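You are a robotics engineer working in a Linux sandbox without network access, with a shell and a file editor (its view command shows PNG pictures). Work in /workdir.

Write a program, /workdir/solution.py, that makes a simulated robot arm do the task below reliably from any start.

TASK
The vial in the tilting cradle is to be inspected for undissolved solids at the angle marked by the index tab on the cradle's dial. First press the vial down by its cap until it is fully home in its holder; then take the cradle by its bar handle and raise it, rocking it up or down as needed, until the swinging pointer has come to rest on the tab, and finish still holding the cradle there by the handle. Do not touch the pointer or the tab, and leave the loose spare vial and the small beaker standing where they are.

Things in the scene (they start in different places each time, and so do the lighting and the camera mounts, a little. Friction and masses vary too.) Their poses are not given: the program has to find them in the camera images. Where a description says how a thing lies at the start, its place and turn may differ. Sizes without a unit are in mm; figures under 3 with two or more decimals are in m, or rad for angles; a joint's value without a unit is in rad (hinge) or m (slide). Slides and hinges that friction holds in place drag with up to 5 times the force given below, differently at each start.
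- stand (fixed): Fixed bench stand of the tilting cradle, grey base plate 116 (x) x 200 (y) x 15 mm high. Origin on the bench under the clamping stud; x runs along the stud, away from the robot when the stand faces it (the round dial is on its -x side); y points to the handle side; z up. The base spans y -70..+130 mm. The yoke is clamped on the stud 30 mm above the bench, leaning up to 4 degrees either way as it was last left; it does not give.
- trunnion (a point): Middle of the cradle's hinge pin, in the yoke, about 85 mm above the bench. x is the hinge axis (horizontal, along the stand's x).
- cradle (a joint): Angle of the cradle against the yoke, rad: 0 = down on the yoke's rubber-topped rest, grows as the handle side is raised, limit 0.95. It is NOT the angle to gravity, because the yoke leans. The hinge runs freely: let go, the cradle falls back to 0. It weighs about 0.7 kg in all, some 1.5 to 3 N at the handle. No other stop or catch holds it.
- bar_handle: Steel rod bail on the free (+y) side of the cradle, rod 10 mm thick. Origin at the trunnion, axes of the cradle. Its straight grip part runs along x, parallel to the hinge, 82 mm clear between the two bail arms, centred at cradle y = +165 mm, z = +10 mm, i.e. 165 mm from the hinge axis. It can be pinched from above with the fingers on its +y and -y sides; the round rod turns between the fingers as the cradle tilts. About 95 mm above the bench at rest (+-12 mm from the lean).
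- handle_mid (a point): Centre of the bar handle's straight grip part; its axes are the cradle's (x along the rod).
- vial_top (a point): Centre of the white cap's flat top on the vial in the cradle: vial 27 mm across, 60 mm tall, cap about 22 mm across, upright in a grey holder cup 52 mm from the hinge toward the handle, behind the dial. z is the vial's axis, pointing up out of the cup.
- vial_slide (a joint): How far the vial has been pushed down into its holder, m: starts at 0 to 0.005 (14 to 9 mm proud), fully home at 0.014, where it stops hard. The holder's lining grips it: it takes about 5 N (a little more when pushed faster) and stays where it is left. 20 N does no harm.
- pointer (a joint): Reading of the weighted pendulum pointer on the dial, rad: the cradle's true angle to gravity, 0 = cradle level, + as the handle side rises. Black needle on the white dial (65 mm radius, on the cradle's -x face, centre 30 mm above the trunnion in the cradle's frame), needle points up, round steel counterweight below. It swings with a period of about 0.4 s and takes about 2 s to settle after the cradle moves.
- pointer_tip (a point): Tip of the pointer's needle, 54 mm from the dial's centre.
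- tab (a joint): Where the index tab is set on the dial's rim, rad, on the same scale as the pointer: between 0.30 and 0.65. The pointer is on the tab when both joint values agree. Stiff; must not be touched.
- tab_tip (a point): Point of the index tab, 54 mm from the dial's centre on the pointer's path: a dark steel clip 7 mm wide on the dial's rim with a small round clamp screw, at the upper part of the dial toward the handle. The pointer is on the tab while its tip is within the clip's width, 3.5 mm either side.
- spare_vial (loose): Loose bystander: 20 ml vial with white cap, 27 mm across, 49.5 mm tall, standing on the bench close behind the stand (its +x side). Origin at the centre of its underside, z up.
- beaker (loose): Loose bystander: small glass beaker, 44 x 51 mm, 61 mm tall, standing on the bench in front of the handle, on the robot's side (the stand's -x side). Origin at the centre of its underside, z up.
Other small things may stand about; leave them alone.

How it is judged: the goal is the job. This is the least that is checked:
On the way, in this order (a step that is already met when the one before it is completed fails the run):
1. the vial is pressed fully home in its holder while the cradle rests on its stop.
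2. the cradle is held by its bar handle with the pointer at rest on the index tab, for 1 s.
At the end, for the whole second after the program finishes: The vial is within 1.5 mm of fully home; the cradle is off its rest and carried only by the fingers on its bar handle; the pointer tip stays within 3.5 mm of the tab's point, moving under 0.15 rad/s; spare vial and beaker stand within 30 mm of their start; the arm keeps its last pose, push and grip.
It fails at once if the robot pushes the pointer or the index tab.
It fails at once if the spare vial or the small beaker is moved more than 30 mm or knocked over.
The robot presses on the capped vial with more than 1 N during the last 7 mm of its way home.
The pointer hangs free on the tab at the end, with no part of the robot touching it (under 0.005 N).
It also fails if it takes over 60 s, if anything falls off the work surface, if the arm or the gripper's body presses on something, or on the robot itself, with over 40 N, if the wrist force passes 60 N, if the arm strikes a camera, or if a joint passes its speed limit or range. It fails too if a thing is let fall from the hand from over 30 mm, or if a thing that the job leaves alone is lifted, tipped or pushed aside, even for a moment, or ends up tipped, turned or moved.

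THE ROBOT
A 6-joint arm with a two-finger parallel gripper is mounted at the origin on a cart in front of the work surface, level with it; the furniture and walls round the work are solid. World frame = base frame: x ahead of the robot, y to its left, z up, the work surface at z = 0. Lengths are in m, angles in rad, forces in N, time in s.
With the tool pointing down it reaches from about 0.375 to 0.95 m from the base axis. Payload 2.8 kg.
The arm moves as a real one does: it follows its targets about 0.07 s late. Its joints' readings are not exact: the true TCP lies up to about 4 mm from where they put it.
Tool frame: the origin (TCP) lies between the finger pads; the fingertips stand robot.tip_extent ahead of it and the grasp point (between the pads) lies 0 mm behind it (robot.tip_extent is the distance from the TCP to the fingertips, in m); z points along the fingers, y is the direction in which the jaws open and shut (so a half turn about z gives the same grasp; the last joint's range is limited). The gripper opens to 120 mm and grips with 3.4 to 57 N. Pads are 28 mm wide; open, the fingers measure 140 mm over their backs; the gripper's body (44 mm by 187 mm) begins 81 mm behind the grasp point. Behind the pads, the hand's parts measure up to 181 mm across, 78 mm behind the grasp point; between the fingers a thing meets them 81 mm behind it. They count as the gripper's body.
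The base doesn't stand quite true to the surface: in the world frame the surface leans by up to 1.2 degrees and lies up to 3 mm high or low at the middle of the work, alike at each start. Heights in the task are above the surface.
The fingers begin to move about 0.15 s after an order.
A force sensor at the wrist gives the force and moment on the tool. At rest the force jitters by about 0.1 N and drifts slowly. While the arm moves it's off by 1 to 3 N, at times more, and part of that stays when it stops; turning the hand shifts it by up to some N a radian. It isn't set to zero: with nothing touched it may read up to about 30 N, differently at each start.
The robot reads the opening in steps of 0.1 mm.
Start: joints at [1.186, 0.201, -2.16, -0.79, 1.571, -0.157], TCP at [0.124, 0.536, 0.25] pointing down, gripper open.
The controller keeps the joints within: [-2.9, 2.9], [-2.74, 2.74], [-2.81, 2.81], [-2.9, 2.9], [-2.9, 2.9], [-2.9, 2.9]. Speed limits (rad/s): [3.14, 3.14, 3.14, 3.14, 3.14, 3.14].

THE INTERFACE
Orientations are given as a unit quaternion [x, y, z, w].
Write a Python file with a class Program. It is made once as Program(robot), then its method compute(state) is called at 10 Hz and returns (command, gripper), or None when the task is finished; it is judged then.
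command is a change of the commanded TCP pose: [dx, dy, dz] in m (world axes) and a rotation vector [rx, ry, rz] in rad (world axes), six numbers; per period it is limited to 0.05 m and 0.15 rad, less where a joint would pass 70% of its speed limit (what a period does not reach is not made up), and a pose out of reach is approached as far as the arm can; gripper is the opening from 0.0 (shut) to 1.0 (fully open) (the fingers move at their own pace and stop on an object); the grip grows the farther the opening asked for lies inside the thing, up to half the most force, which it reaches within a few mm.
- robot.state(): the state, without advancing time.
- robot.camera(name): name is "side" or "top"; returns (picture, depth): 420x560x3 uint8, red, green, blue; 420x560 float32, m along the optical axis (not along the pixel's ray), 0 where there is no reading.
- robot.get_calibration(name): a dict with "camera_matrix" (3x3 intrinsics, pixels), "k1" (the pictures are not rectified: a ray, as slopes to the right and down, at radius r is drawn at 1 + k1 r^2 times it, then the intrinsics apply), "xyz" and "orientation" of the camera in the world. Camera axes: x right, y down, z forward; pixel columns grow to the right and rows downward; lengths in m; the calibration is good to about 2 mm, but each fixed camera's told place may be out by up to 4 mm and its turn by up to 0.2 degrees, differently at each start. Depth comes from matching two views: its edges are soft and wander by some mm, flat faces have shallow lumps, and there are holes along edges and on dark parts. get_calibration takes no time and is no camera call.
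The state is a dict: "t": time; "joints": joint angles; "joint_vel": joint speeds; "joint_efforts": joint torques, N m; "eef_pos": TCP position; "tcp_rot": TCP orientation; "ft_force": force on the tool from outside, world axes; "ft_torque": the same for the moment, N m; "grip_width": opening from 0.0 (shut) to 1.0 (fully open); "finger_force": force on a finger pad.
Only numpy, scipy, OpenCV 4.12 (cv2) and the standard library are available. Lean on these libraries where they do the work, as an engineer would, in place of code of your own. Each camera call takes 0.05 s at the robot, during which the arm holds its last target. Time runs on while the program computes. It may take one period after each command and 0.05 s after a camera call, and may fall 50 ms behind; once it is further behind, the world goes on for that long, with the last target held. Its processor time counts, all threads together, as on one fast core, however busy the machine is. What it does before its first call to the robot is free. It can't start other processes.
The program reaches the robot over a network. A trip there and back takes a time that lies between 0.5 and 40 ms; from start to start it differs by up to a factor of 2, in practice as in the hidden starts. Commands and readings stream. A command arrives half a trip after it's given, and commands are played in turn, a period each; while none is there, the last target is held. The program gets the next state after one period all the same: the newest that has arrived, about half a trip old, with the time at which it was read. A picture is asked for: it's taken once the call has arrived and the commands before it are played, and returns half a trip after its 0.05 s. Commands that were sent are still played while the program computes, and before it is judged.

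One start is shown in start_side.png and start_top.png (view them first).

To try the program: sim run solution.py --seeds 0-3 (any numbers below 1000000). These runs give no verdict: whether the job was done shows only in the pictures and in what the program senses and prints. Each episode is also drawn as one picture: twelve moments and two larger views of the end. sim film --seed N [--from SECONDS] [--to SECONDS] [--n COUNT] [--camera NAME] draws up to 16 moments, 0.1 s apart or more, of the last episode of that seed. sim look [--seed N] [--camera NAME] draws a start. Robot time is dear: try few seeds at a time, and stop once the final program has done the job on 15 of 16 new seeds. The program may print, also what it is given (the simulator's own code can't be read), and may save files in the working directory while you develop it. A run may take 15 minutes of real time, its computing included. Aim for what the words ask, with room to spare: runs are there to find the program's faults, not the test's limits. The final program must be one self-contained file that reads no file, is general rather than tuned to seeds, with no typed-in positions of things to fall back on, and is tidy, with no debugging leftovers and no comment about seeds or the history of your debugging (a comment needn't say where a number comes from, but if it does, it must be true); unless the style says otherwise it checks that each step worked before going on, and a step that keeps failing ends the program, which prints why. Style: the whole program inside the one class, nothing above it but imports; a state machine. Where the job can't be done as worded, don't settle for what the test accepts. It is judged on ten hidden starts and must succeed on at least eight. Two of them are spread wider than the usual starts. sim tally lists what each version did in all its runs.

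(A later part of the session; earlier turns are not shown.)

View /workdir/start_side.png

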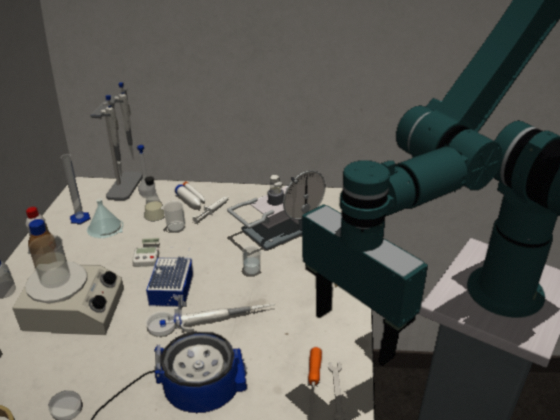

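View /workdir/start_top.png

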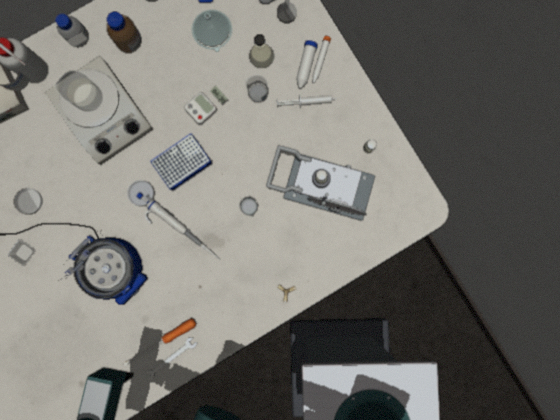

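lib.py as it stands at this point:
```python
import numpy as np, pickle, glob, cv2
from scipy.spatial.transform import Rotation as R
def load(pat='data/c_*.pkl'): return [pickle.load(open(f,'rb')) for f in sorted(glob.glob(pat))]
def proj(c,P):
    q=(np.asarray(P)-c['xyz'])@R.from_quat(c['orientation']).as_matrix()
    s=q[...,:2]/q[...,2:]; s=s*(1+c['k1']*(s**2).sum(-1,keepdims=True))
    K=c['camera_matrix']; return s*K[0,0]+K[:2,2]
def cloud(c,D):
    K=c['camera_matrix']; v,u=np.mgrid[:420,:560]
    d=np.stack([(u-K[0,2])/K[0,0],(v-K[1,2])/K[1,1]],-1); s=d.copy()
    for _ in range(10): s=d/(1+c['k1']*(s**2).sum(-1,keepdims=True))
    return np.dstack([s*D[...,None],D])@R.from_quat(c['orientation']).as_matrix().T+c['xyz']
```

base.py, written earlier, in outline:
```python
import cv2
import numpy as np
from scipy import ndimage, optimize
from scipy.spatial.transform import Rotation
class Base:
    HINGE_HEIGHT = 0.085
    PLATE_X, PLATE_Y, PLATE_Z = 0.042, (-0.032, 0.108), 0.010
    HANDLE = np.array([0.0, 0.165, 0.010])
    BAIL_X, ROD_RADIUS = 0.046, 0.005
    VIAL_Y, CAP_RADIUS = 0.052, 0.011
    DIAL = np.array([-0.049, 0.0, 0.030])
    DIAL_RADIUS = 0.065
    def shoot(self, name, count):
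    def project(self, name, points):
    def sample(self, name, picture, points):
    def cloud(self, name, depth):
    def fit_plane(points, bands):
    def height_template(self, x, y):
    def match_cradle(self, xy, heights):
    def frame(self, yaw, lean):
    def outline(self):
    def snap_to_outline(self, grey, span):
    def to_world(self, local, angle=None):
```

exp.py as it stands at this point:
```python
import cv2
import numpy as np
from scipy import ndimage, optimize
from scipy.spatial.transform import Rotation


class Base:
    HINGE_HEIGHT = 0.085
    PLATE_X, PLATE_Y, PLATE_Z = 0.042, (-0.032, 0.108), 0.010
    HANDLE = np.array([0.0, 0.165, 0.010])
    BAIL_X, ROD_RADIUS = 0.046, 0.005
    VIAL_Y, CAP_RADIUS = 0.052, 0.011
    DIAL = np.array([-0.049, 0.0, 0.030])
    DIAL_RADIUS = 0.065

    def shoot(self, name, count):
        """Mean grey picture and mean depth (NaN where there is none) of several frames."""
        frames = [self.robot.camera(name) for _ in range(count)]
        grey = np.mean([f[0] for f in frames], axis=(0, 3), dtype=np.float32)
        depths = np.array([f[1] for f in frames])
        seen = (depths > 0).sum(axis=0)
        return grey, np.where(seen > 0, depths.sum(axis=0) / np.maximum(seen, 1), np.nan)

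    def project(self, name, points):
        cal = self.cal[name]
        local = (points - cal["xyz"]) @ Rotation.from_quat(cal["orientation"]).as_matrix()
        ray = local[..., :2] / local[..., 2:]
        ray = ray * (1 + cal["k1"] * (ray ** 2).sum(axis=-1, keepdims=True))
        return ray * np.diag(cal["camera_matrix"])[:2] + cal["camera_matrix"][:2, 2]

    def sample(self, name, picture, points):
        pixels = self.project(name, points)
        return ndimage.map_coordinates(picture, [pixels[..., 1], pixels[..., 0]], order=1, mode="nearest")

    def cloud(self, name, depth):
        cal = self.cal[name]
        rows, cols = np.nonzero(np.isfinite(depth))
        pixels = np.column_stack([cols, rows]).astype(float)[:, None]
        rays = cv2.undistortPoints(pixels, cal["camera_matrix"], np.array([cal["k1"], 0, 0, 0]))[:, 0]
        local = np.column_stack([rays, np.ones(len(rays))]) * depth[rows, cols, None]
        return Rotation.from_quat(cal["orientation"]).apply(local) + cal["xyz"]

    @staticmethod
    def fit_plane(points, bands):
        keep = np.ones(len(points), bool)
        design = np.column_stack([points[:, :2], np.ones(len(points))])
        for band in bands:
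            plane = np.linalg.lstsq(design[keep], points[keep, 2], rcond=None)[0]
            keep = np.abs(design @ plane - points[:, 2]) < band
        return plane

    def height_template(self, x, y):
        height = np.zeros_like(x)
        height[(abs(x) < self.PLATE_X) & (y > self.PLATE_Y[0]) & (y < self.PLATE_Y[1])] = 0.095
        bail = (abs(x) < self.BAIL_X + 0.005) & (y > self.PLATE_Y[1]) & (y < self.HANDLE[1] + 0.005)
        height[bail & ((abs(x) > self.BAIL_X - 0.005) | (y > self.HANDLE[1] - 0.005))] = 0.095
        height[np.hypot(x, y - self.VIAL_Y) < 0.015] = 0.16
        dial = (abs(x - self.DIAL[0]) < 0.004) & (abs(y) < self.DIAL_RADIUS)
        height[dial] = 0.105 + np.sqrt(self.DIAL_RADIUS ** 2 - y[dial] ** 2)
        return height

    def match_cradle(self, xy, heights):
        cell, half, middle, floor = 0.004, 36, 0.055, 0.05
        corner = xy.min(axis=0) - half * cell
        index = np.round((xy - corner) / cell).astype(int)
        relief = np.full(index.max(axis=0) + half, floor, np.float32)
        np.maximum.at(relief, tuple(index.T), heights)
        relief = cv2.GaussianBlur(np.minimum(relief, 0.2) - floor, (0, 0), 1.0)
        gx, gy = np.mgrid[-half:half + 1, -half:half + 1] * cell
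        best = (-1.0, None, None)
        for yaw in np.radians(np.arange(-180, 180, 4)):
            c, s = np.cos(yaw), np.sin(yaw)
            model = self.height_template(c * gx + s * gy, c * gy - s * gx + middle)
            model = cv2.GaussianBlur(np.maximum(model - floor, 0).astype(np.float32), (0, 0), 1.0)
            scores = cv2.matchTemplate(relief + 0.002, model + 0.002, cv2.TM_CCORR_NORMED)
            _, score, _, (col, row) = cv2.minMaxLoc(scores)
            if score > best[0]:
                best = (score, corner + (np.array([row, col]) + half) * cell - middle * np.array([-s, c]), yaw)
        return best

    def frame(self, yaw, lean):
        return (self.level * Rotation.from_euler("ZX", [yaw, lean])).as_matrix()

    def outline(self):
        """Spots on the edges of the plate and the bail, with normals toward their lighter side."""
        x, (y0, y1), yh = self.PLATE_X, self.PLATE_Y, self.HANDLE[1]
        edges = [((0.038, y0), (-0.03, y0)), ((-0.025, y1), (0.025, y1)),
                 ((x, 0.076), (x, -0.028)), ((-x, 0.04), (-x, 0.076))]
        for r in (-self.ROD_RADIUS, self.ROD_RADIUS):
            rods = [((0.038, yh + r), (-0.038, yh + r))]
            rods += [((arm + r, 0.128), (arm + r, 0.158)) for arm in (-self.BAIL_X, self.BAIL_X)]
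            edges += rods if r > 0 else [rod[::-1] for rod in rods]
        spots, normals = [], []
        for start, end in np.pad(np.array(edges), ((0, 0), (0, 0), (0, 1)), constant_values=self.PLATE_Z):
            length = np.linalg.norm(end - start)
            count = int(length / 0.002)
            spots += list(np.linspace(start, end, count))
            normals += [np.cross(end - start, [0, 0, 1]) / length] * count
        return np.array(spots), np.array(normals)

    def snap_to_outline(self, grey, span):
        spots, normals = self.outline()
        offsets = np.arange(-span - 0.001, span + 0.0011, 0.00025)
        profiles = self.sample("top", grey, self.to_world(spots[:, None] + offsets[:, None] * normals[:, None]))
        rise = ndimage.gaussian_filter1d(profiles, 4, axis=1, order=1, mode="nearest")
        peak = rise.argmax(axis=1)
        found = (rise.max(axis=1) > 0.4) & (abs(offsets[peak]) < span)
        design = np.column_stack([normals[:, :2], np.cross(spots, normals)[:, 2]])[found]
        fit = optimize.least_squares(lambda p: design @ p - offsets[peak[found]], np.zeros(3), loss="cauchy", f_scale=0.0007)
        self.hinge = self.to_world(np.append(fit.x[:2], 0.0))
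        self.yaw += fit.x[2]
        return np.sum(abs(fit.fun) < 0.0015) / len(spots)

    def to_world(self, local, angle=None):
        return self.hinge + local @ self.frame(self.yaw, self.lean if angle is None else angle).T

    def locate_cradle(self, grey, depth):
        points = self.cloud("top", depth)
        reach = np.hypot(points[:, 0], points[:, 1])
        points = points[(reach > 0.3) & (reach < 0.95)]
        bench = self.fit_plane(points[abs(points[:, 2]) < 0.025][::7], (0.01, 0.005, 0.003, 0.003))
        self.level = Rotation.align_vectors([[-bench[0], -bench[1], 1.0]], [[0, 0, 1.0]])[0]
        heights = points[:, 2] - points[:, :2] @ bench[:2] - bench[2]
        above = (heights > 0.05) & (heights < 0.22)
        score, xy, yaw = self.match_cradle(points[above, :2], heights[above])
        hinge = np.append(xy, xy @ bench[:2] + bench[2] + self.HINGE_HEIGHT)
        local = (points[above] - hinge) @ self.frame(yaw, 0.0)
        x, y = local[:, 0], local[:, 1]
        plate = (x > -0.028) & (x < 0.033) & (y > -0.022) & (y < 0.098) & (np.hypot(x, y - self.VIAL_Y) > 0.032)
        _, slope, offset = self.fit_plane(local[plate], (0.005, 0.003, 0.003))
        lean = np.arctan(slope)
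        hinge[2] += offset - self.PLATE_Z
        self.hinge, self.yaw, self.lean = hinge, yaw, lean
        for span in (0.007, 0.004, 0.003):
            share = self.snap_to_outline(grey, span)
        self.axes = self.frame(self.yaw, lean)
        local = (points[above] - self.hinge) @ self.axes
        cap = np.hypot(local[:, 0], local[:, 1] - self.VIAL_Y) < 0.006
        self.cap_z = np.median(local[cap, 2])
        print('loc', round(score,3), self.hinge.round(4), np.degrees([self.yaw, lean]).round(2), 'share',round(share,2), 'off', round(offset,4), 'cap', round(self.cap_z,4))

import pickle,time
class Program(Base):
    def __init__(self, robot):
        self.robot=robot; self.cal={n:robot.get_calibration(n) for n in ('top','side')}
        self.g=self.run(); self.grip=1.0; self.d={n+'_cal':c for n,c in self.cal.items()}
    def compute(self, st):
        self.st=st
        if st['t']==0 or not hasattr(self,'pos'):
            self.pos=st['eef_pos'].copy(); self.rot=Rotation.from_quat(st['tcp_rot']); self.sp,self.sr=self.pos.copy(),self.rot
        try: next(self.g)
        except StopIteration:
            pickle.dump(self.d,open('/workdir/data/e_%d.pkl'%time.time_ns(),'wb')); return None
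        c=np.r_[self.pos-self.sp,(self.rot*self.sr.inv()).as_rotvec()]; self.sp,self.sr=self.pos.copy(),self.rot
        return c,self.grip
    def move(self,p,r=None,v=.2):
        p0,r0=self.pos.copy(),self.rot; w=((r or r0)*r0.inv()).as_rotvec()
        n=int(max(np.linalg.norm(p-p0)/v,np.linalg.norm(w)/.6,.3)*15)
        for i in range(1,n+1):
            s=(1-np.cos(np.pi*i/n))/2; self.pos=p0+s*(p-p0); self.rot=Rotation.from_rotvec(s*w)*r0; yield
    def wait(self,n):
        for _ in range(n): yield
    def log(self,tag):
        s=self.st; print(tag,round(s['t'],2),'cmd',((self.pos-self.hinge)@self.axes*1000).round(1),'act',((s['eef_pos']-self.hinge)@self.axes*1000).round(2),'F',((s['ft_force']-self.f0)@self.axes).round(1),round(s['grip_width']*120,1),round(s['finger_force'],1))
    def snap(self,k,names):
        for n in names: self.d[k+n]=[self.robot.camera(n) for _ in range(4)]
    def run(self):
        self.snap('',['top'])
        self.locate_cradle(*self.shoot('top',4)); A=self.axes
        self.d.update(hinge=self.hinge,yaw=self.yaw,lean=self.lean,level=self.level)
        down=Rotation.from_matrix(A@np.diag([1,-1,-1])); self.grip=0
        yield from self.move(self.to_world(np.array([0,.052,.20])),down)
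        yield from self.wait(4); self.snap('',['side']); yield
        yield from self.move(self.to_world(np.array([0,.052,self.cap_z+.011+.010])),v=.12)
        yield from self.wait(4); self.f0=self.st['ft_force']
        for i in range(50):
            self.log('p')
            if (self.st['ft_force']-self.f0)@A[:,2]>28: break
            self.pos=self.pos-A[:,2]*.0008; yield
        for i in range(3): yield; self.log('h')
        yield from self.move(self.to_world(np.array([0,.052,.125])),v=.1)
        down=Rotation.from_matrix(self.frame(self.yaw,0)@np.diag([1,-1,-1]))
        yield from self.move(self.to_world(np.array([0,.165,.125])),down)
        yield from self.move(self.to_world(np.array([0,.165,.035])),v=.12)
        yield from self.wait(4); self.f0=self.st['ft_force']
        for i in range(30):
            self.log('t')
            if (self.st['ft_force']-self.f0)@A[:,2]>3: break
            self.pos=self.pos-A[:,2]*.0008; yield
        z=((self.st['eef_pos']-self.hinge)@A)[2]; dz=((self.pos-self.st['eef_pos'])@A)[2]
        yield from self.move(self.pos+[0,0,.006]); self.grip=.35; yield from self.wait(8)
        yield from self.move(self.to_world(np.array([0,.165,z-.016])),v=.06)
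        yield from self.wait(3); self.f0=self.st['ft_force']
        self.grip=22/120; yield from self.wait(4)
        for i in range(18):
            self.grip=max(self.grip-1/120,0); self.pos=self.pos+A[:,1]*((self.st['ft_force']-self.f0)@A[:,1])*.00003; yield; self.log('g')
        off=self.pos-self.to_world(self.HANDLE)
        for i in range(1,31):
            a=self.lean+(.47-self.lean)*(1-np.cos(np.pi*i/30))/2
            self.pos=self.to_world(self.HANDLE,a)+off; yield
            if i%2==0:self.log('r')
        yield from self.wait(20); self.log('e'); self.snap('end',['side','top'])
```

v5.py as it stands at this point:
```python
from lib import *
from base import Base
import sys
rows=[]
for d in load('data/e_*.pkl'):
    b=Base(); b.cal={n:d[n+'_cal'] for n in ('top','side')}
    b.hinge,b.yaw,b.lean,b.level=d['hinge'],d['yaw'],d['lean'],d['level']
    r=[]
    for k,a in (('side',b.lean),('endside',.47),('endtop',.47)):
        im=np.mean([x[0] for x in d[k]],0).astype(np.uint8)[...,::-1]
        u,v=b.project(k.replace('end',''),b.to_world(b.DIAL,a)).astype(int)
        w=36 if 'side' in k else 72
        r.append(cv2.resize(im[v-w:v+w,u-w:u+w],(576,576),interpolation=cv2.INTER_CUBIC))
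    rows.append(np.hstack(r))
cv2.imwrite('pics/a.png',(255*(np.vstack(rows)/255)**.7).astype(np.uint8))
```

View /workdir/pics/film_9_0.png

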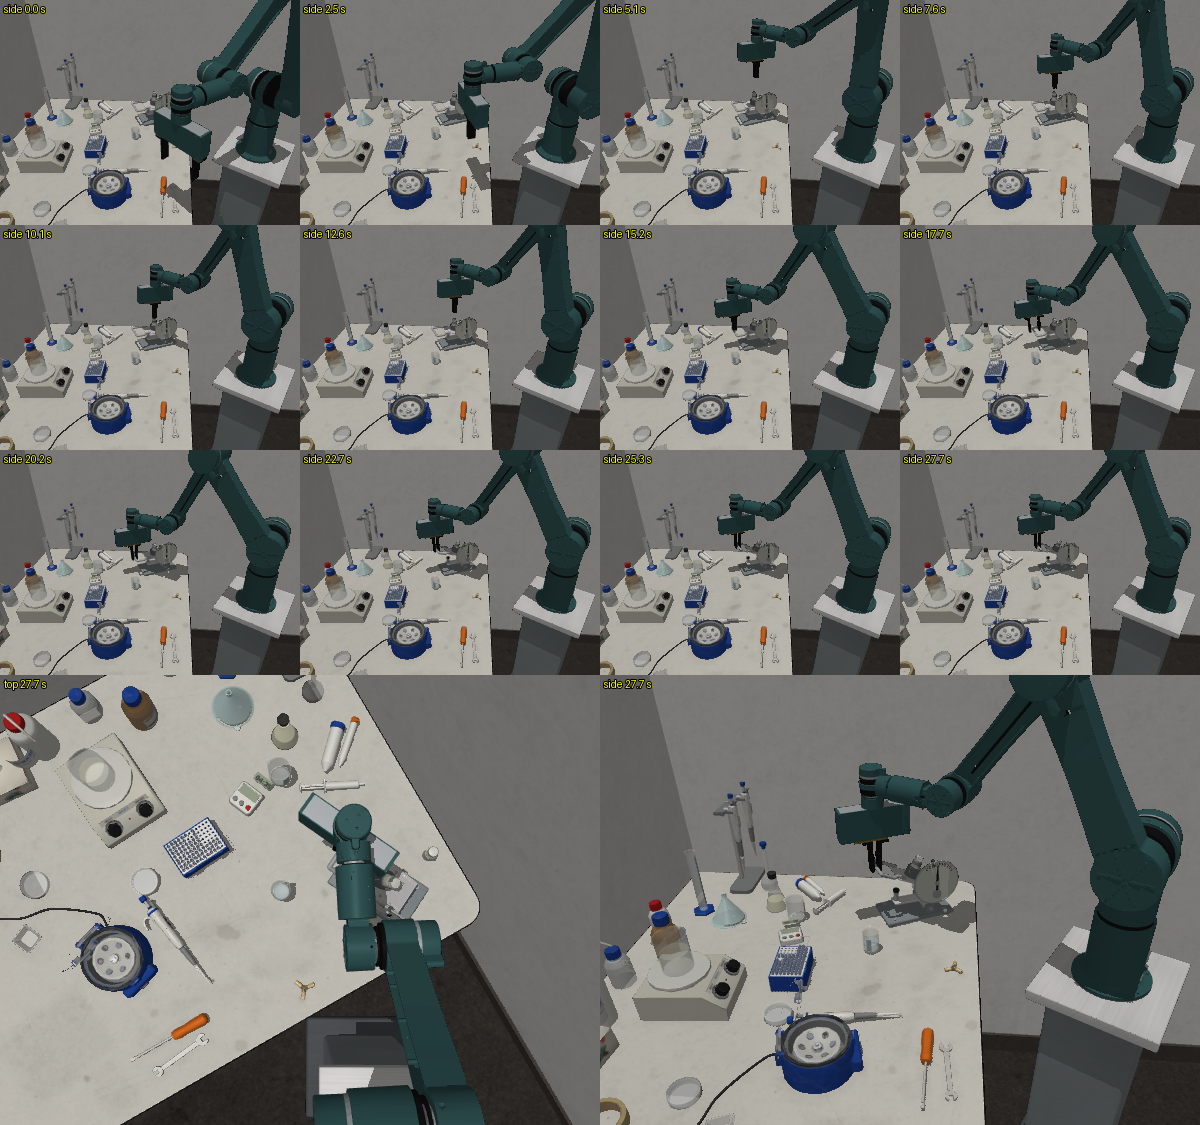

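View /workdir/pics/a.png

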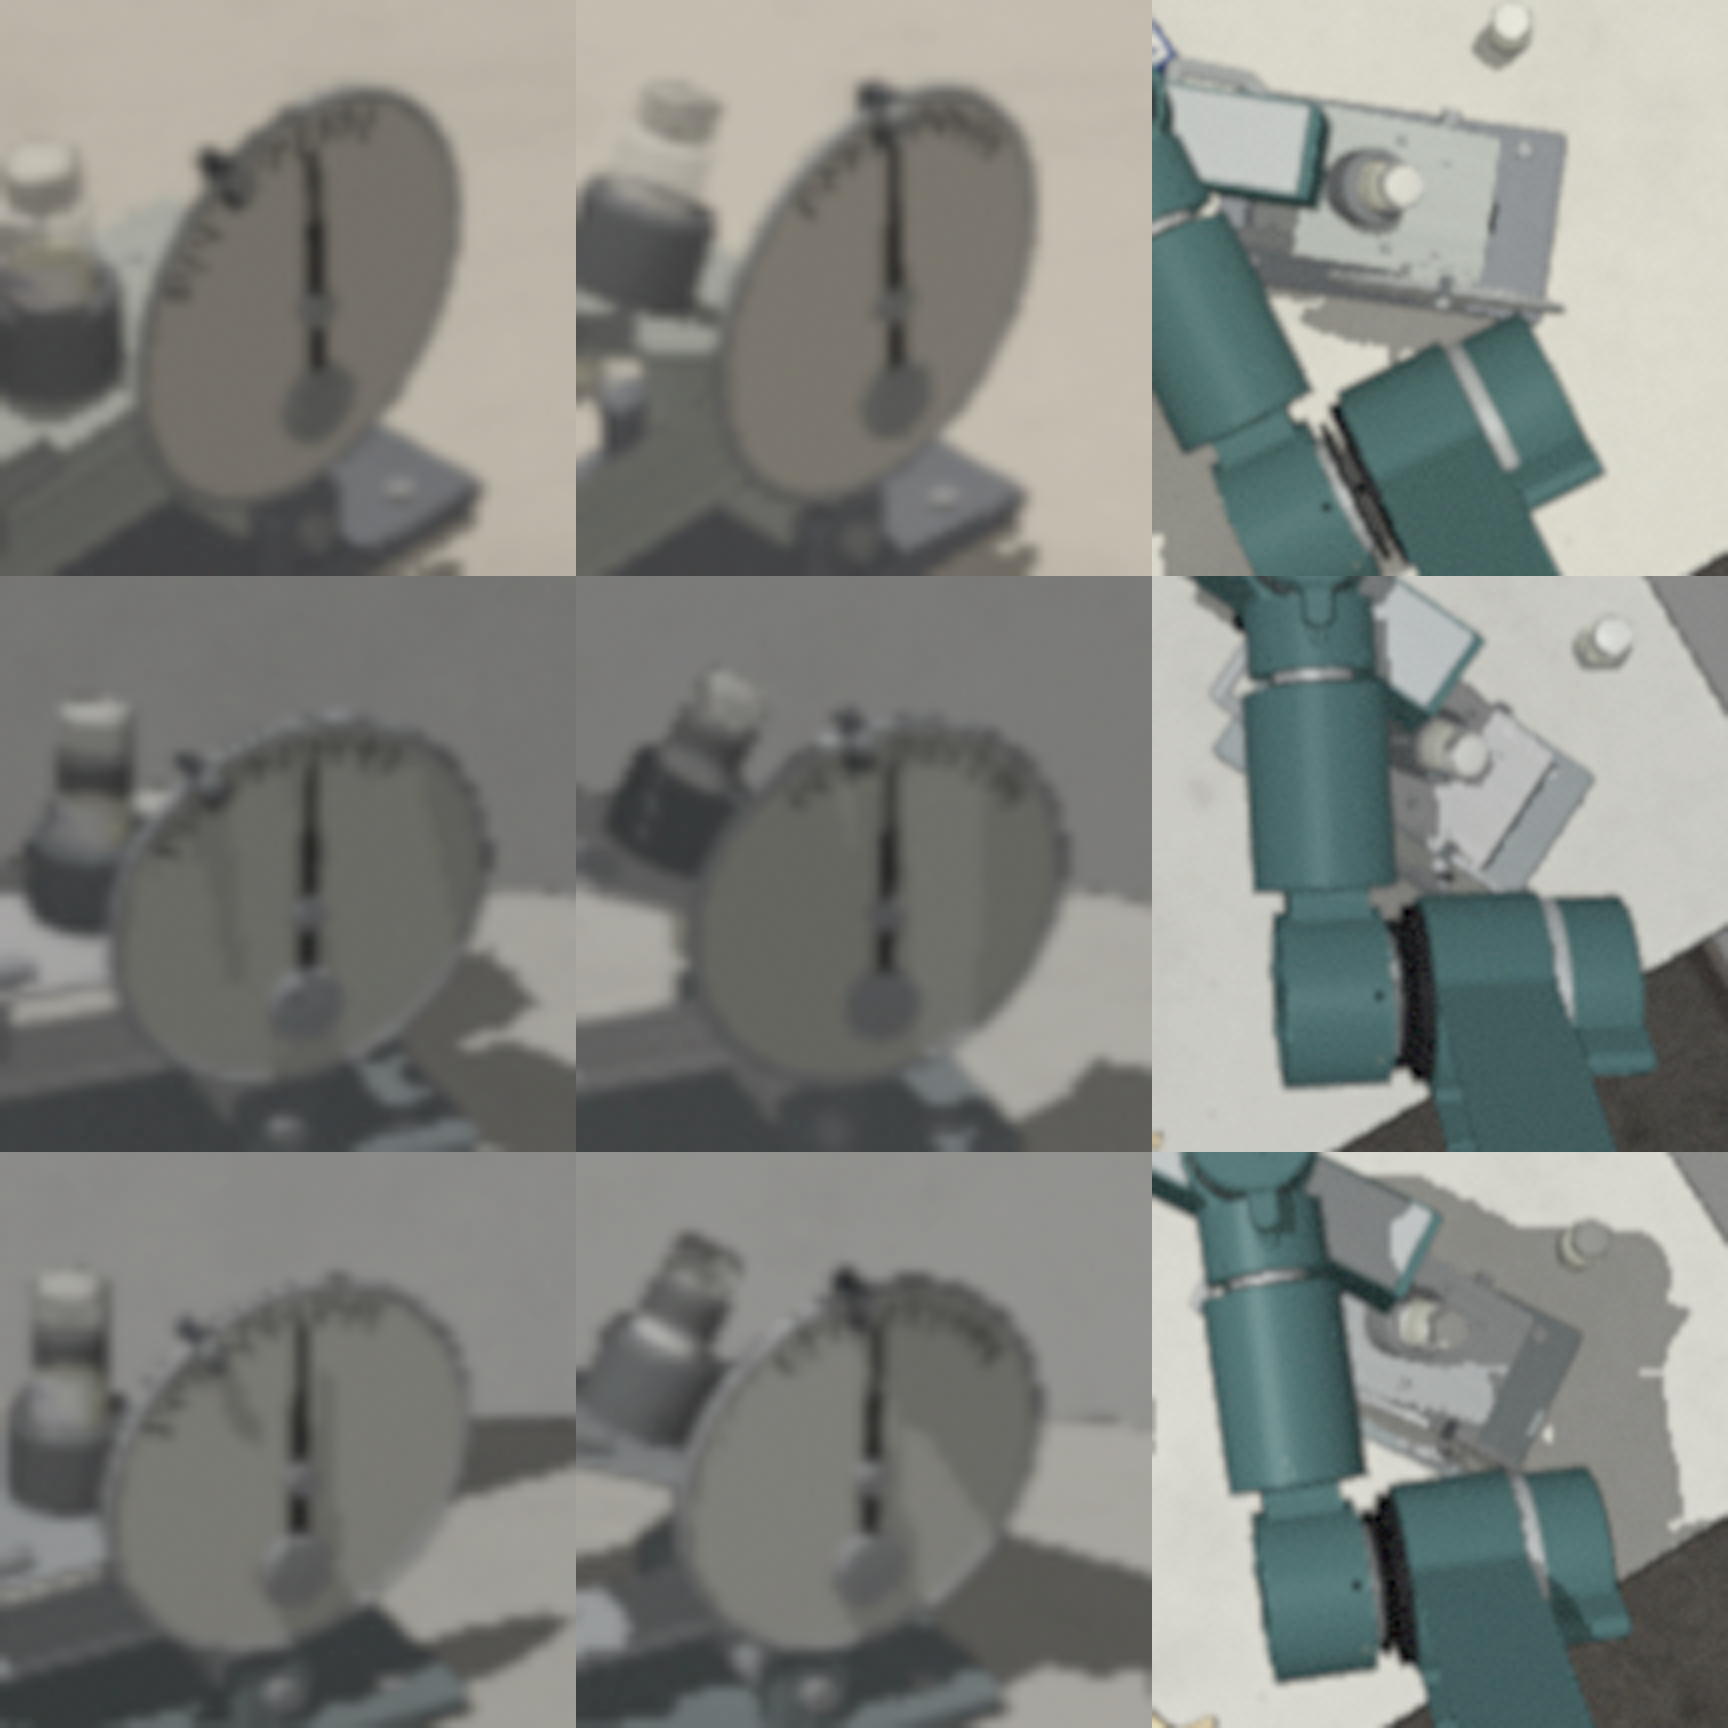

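```bash
cd /workdir; python3 - <<'E'
s=open('exp.py').read()
a=s.index("        yield from self.move(self.to_world(np.array([0,.052,self.cap_z")
s=s[:a].replace("data/e_","data/r_").replace(".20])),down)",".20])),down,.35)")
open('exp2.py','w').write(s)
E
sim run exp2.py --seeds 3-15 | grep -E "loc|seed .*:"
cat > v6.py <<'E'
from lib import *
from base import Base
def mk(d):
    b=Base(); b.cal={n:d[n+'_cal'] for n in ('top','side')}
    b.hinge,b.yaw,b.lean,b.level=d['hinge'],d['yaw'],d['lean'],d['level']; return b
L=load('data/e_*.pkl')+load('data/r_*.pkl')
if __name__=='__main__':
  S=[];T=[]
  for d in L:
    b=mk(d)
    im=np.mean([x[0] for x in d['side']],0).astype(np.uint8)[...,::-1]
    u,v=b.project('side',b.to_world(b.DIAL)).astype(int); w=32
    S.append(cv2.resize(im[v-w:v+w,u-w:u+w],(448,448),interpolation=cv2.INTER_CUBIC))
    g=np.mean([x[0] for x in d['top']],(0,3))
    X,Y=np.meshgrid(np.arange(-25,-75,-1/6)/1000,np.arange(65,-10,-1/6)/1000,indexing='ij')
    o=cv2.cvtColor(b.sample('top',g,b.to_world(np.dstack([X,Y,0*X+.088]))).astype(np.uint8),cv2.COLOR_GRAY2BGR)
    o[::60,:10]=(0,0,255); o[-10:,30::60]=(0,0,255); T.append(o)
  for A,n in ((S,'a'),(T,'b')): cv2.imwrite(f'pics/{n}.png',(255*(np.vstack([np.hstack(A[i:i+4]) for i in range(0,16,4)])/255)**.7).astype(np.uint8))
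E
python3 v6.py
```

View /workdir/pics/a.png

View /workdir/pics/b.png

```text
seed 3: ran (7.02 s, 0.21 s of it while the program computed)
    loc 0.97 [0.5417 0.0992 0.0939] [-18.4   -4.76] share 0.67 off 0.0113 cap 0.0795
seed 4: ran (7.13 s, 0.23 s of it while the program computed)
    loc 0.973 [0.5185 0.1732 0.0882] [-15.89   0.43] share 0.82 off 0.0086 cap 0.0814
seed 5: ran (6.63 s, 0.22 s of it while the program computed)
    loc 0.971 [0.4952 0.062  0.0892] [-7.13 -3.38] share 0.69 off 0.0091 cap 0.0837
seed 6: ran (6.32 s, 0.21 s of it while the program computed)
    loc 0.966 [0.5096 0.0278 0.088 ] [0.59 5.27] share 0.8 off 0.009 cap 0.082
seed 7: ran (7.87 s, 0.22 s of it while the program computed)
    loc 0.97 [0.5692 0.0498 0.0883] [-35.45  -3.  ] share 0.88 off 0.0103 cap 0.0862
seed 8: ran (6.97 s, 0.23 s of it while the program computed)
    loc 0.972 [0.5496 0.2034 0.0852] [-15.82   3.81] share 0.71 off 0.0096 cap 0.0833
seed 9: ran (5.67 s, 0.2 s of it while the program computed)
    loc 0.975 [0.551  0.0824 0.089 ] [14.45  0.46] share 0.79 off 0.0109 cap 0.0795
seed 10: ran (6.63 s, 0.21 s of it while the program computed)
    loc 0.965 [0.5259 0.1292 0.0813] [-8.92  1.16] share 0.74 off 0.0101 cap 0.0795
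seed 11: ran (7.6 s, 0.19 s of it while the program computed)
    loc 0.971 [0.4231 0.1681 0.0853] [-27.76  -2.47] share 0.78 off 0.0098 cap 0.085
seed 12: ran (7.62 s, 0.18 s of it while the program computed)
    loc 0.963 [0.5375 0.1901 0.0853] [-32.26  -1.31] share 0.72 off 0.0094 cap 0.0817
seed 13: ran (6.87 s, 0.17 s of it while the program computed)
    loc 0.967 [0.5802 0.1618 0.0916] [-13.44  -2.54] share 0.69 off 0.0094 cap 0.0814
seed 14: ran (6.33 s, 0.23 s of it while the program computed)
    loc 0.98 [0.4669 0.154  0.0894] [0.03 1.29] share 0.75 off 0.01 cap 0.0805
seed 15: ran (8.41 s, 0.21 s of it while the program computed)
    loc 0.969 [0.5587 0.0161 0.0855] [-49.14   1.52] share 0.64 off 0.0112 cap 0.0824
seed 3 drawn, picture: /workdir/pics/film_22_3.png
seed 4 drawn, picture: /workdir/pics/film_22_4.png
seed 5 drawn, picture: /workdir/pics/film_22_5.png
seed 6 drawn, picture: /workdir/pics/film_22_6.png
seed 7 drawn, picture: /workdir/pics/film_22_7.png
seed 8 drawn, picture: /workdir/pics/film_22_8.png
seed 9 drawn, picture: /workdir/pics/film_22_9.png
seed 10 drawn, picture: /workdir/pics/film_22_10.png
seed 11 drawn, picture: /workdir/pics/film_22_11.png
seed 12 drawn, picture: /workdir/pics/film_22_12.png
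seed 13 drawn, picture: /workdir/pics/film_22_13.png
seed 14 drawn, picture: /workdir/pics/film_22_14.png
seed 15 drawn, picture: /workdir/pics/film_22_15.png
```

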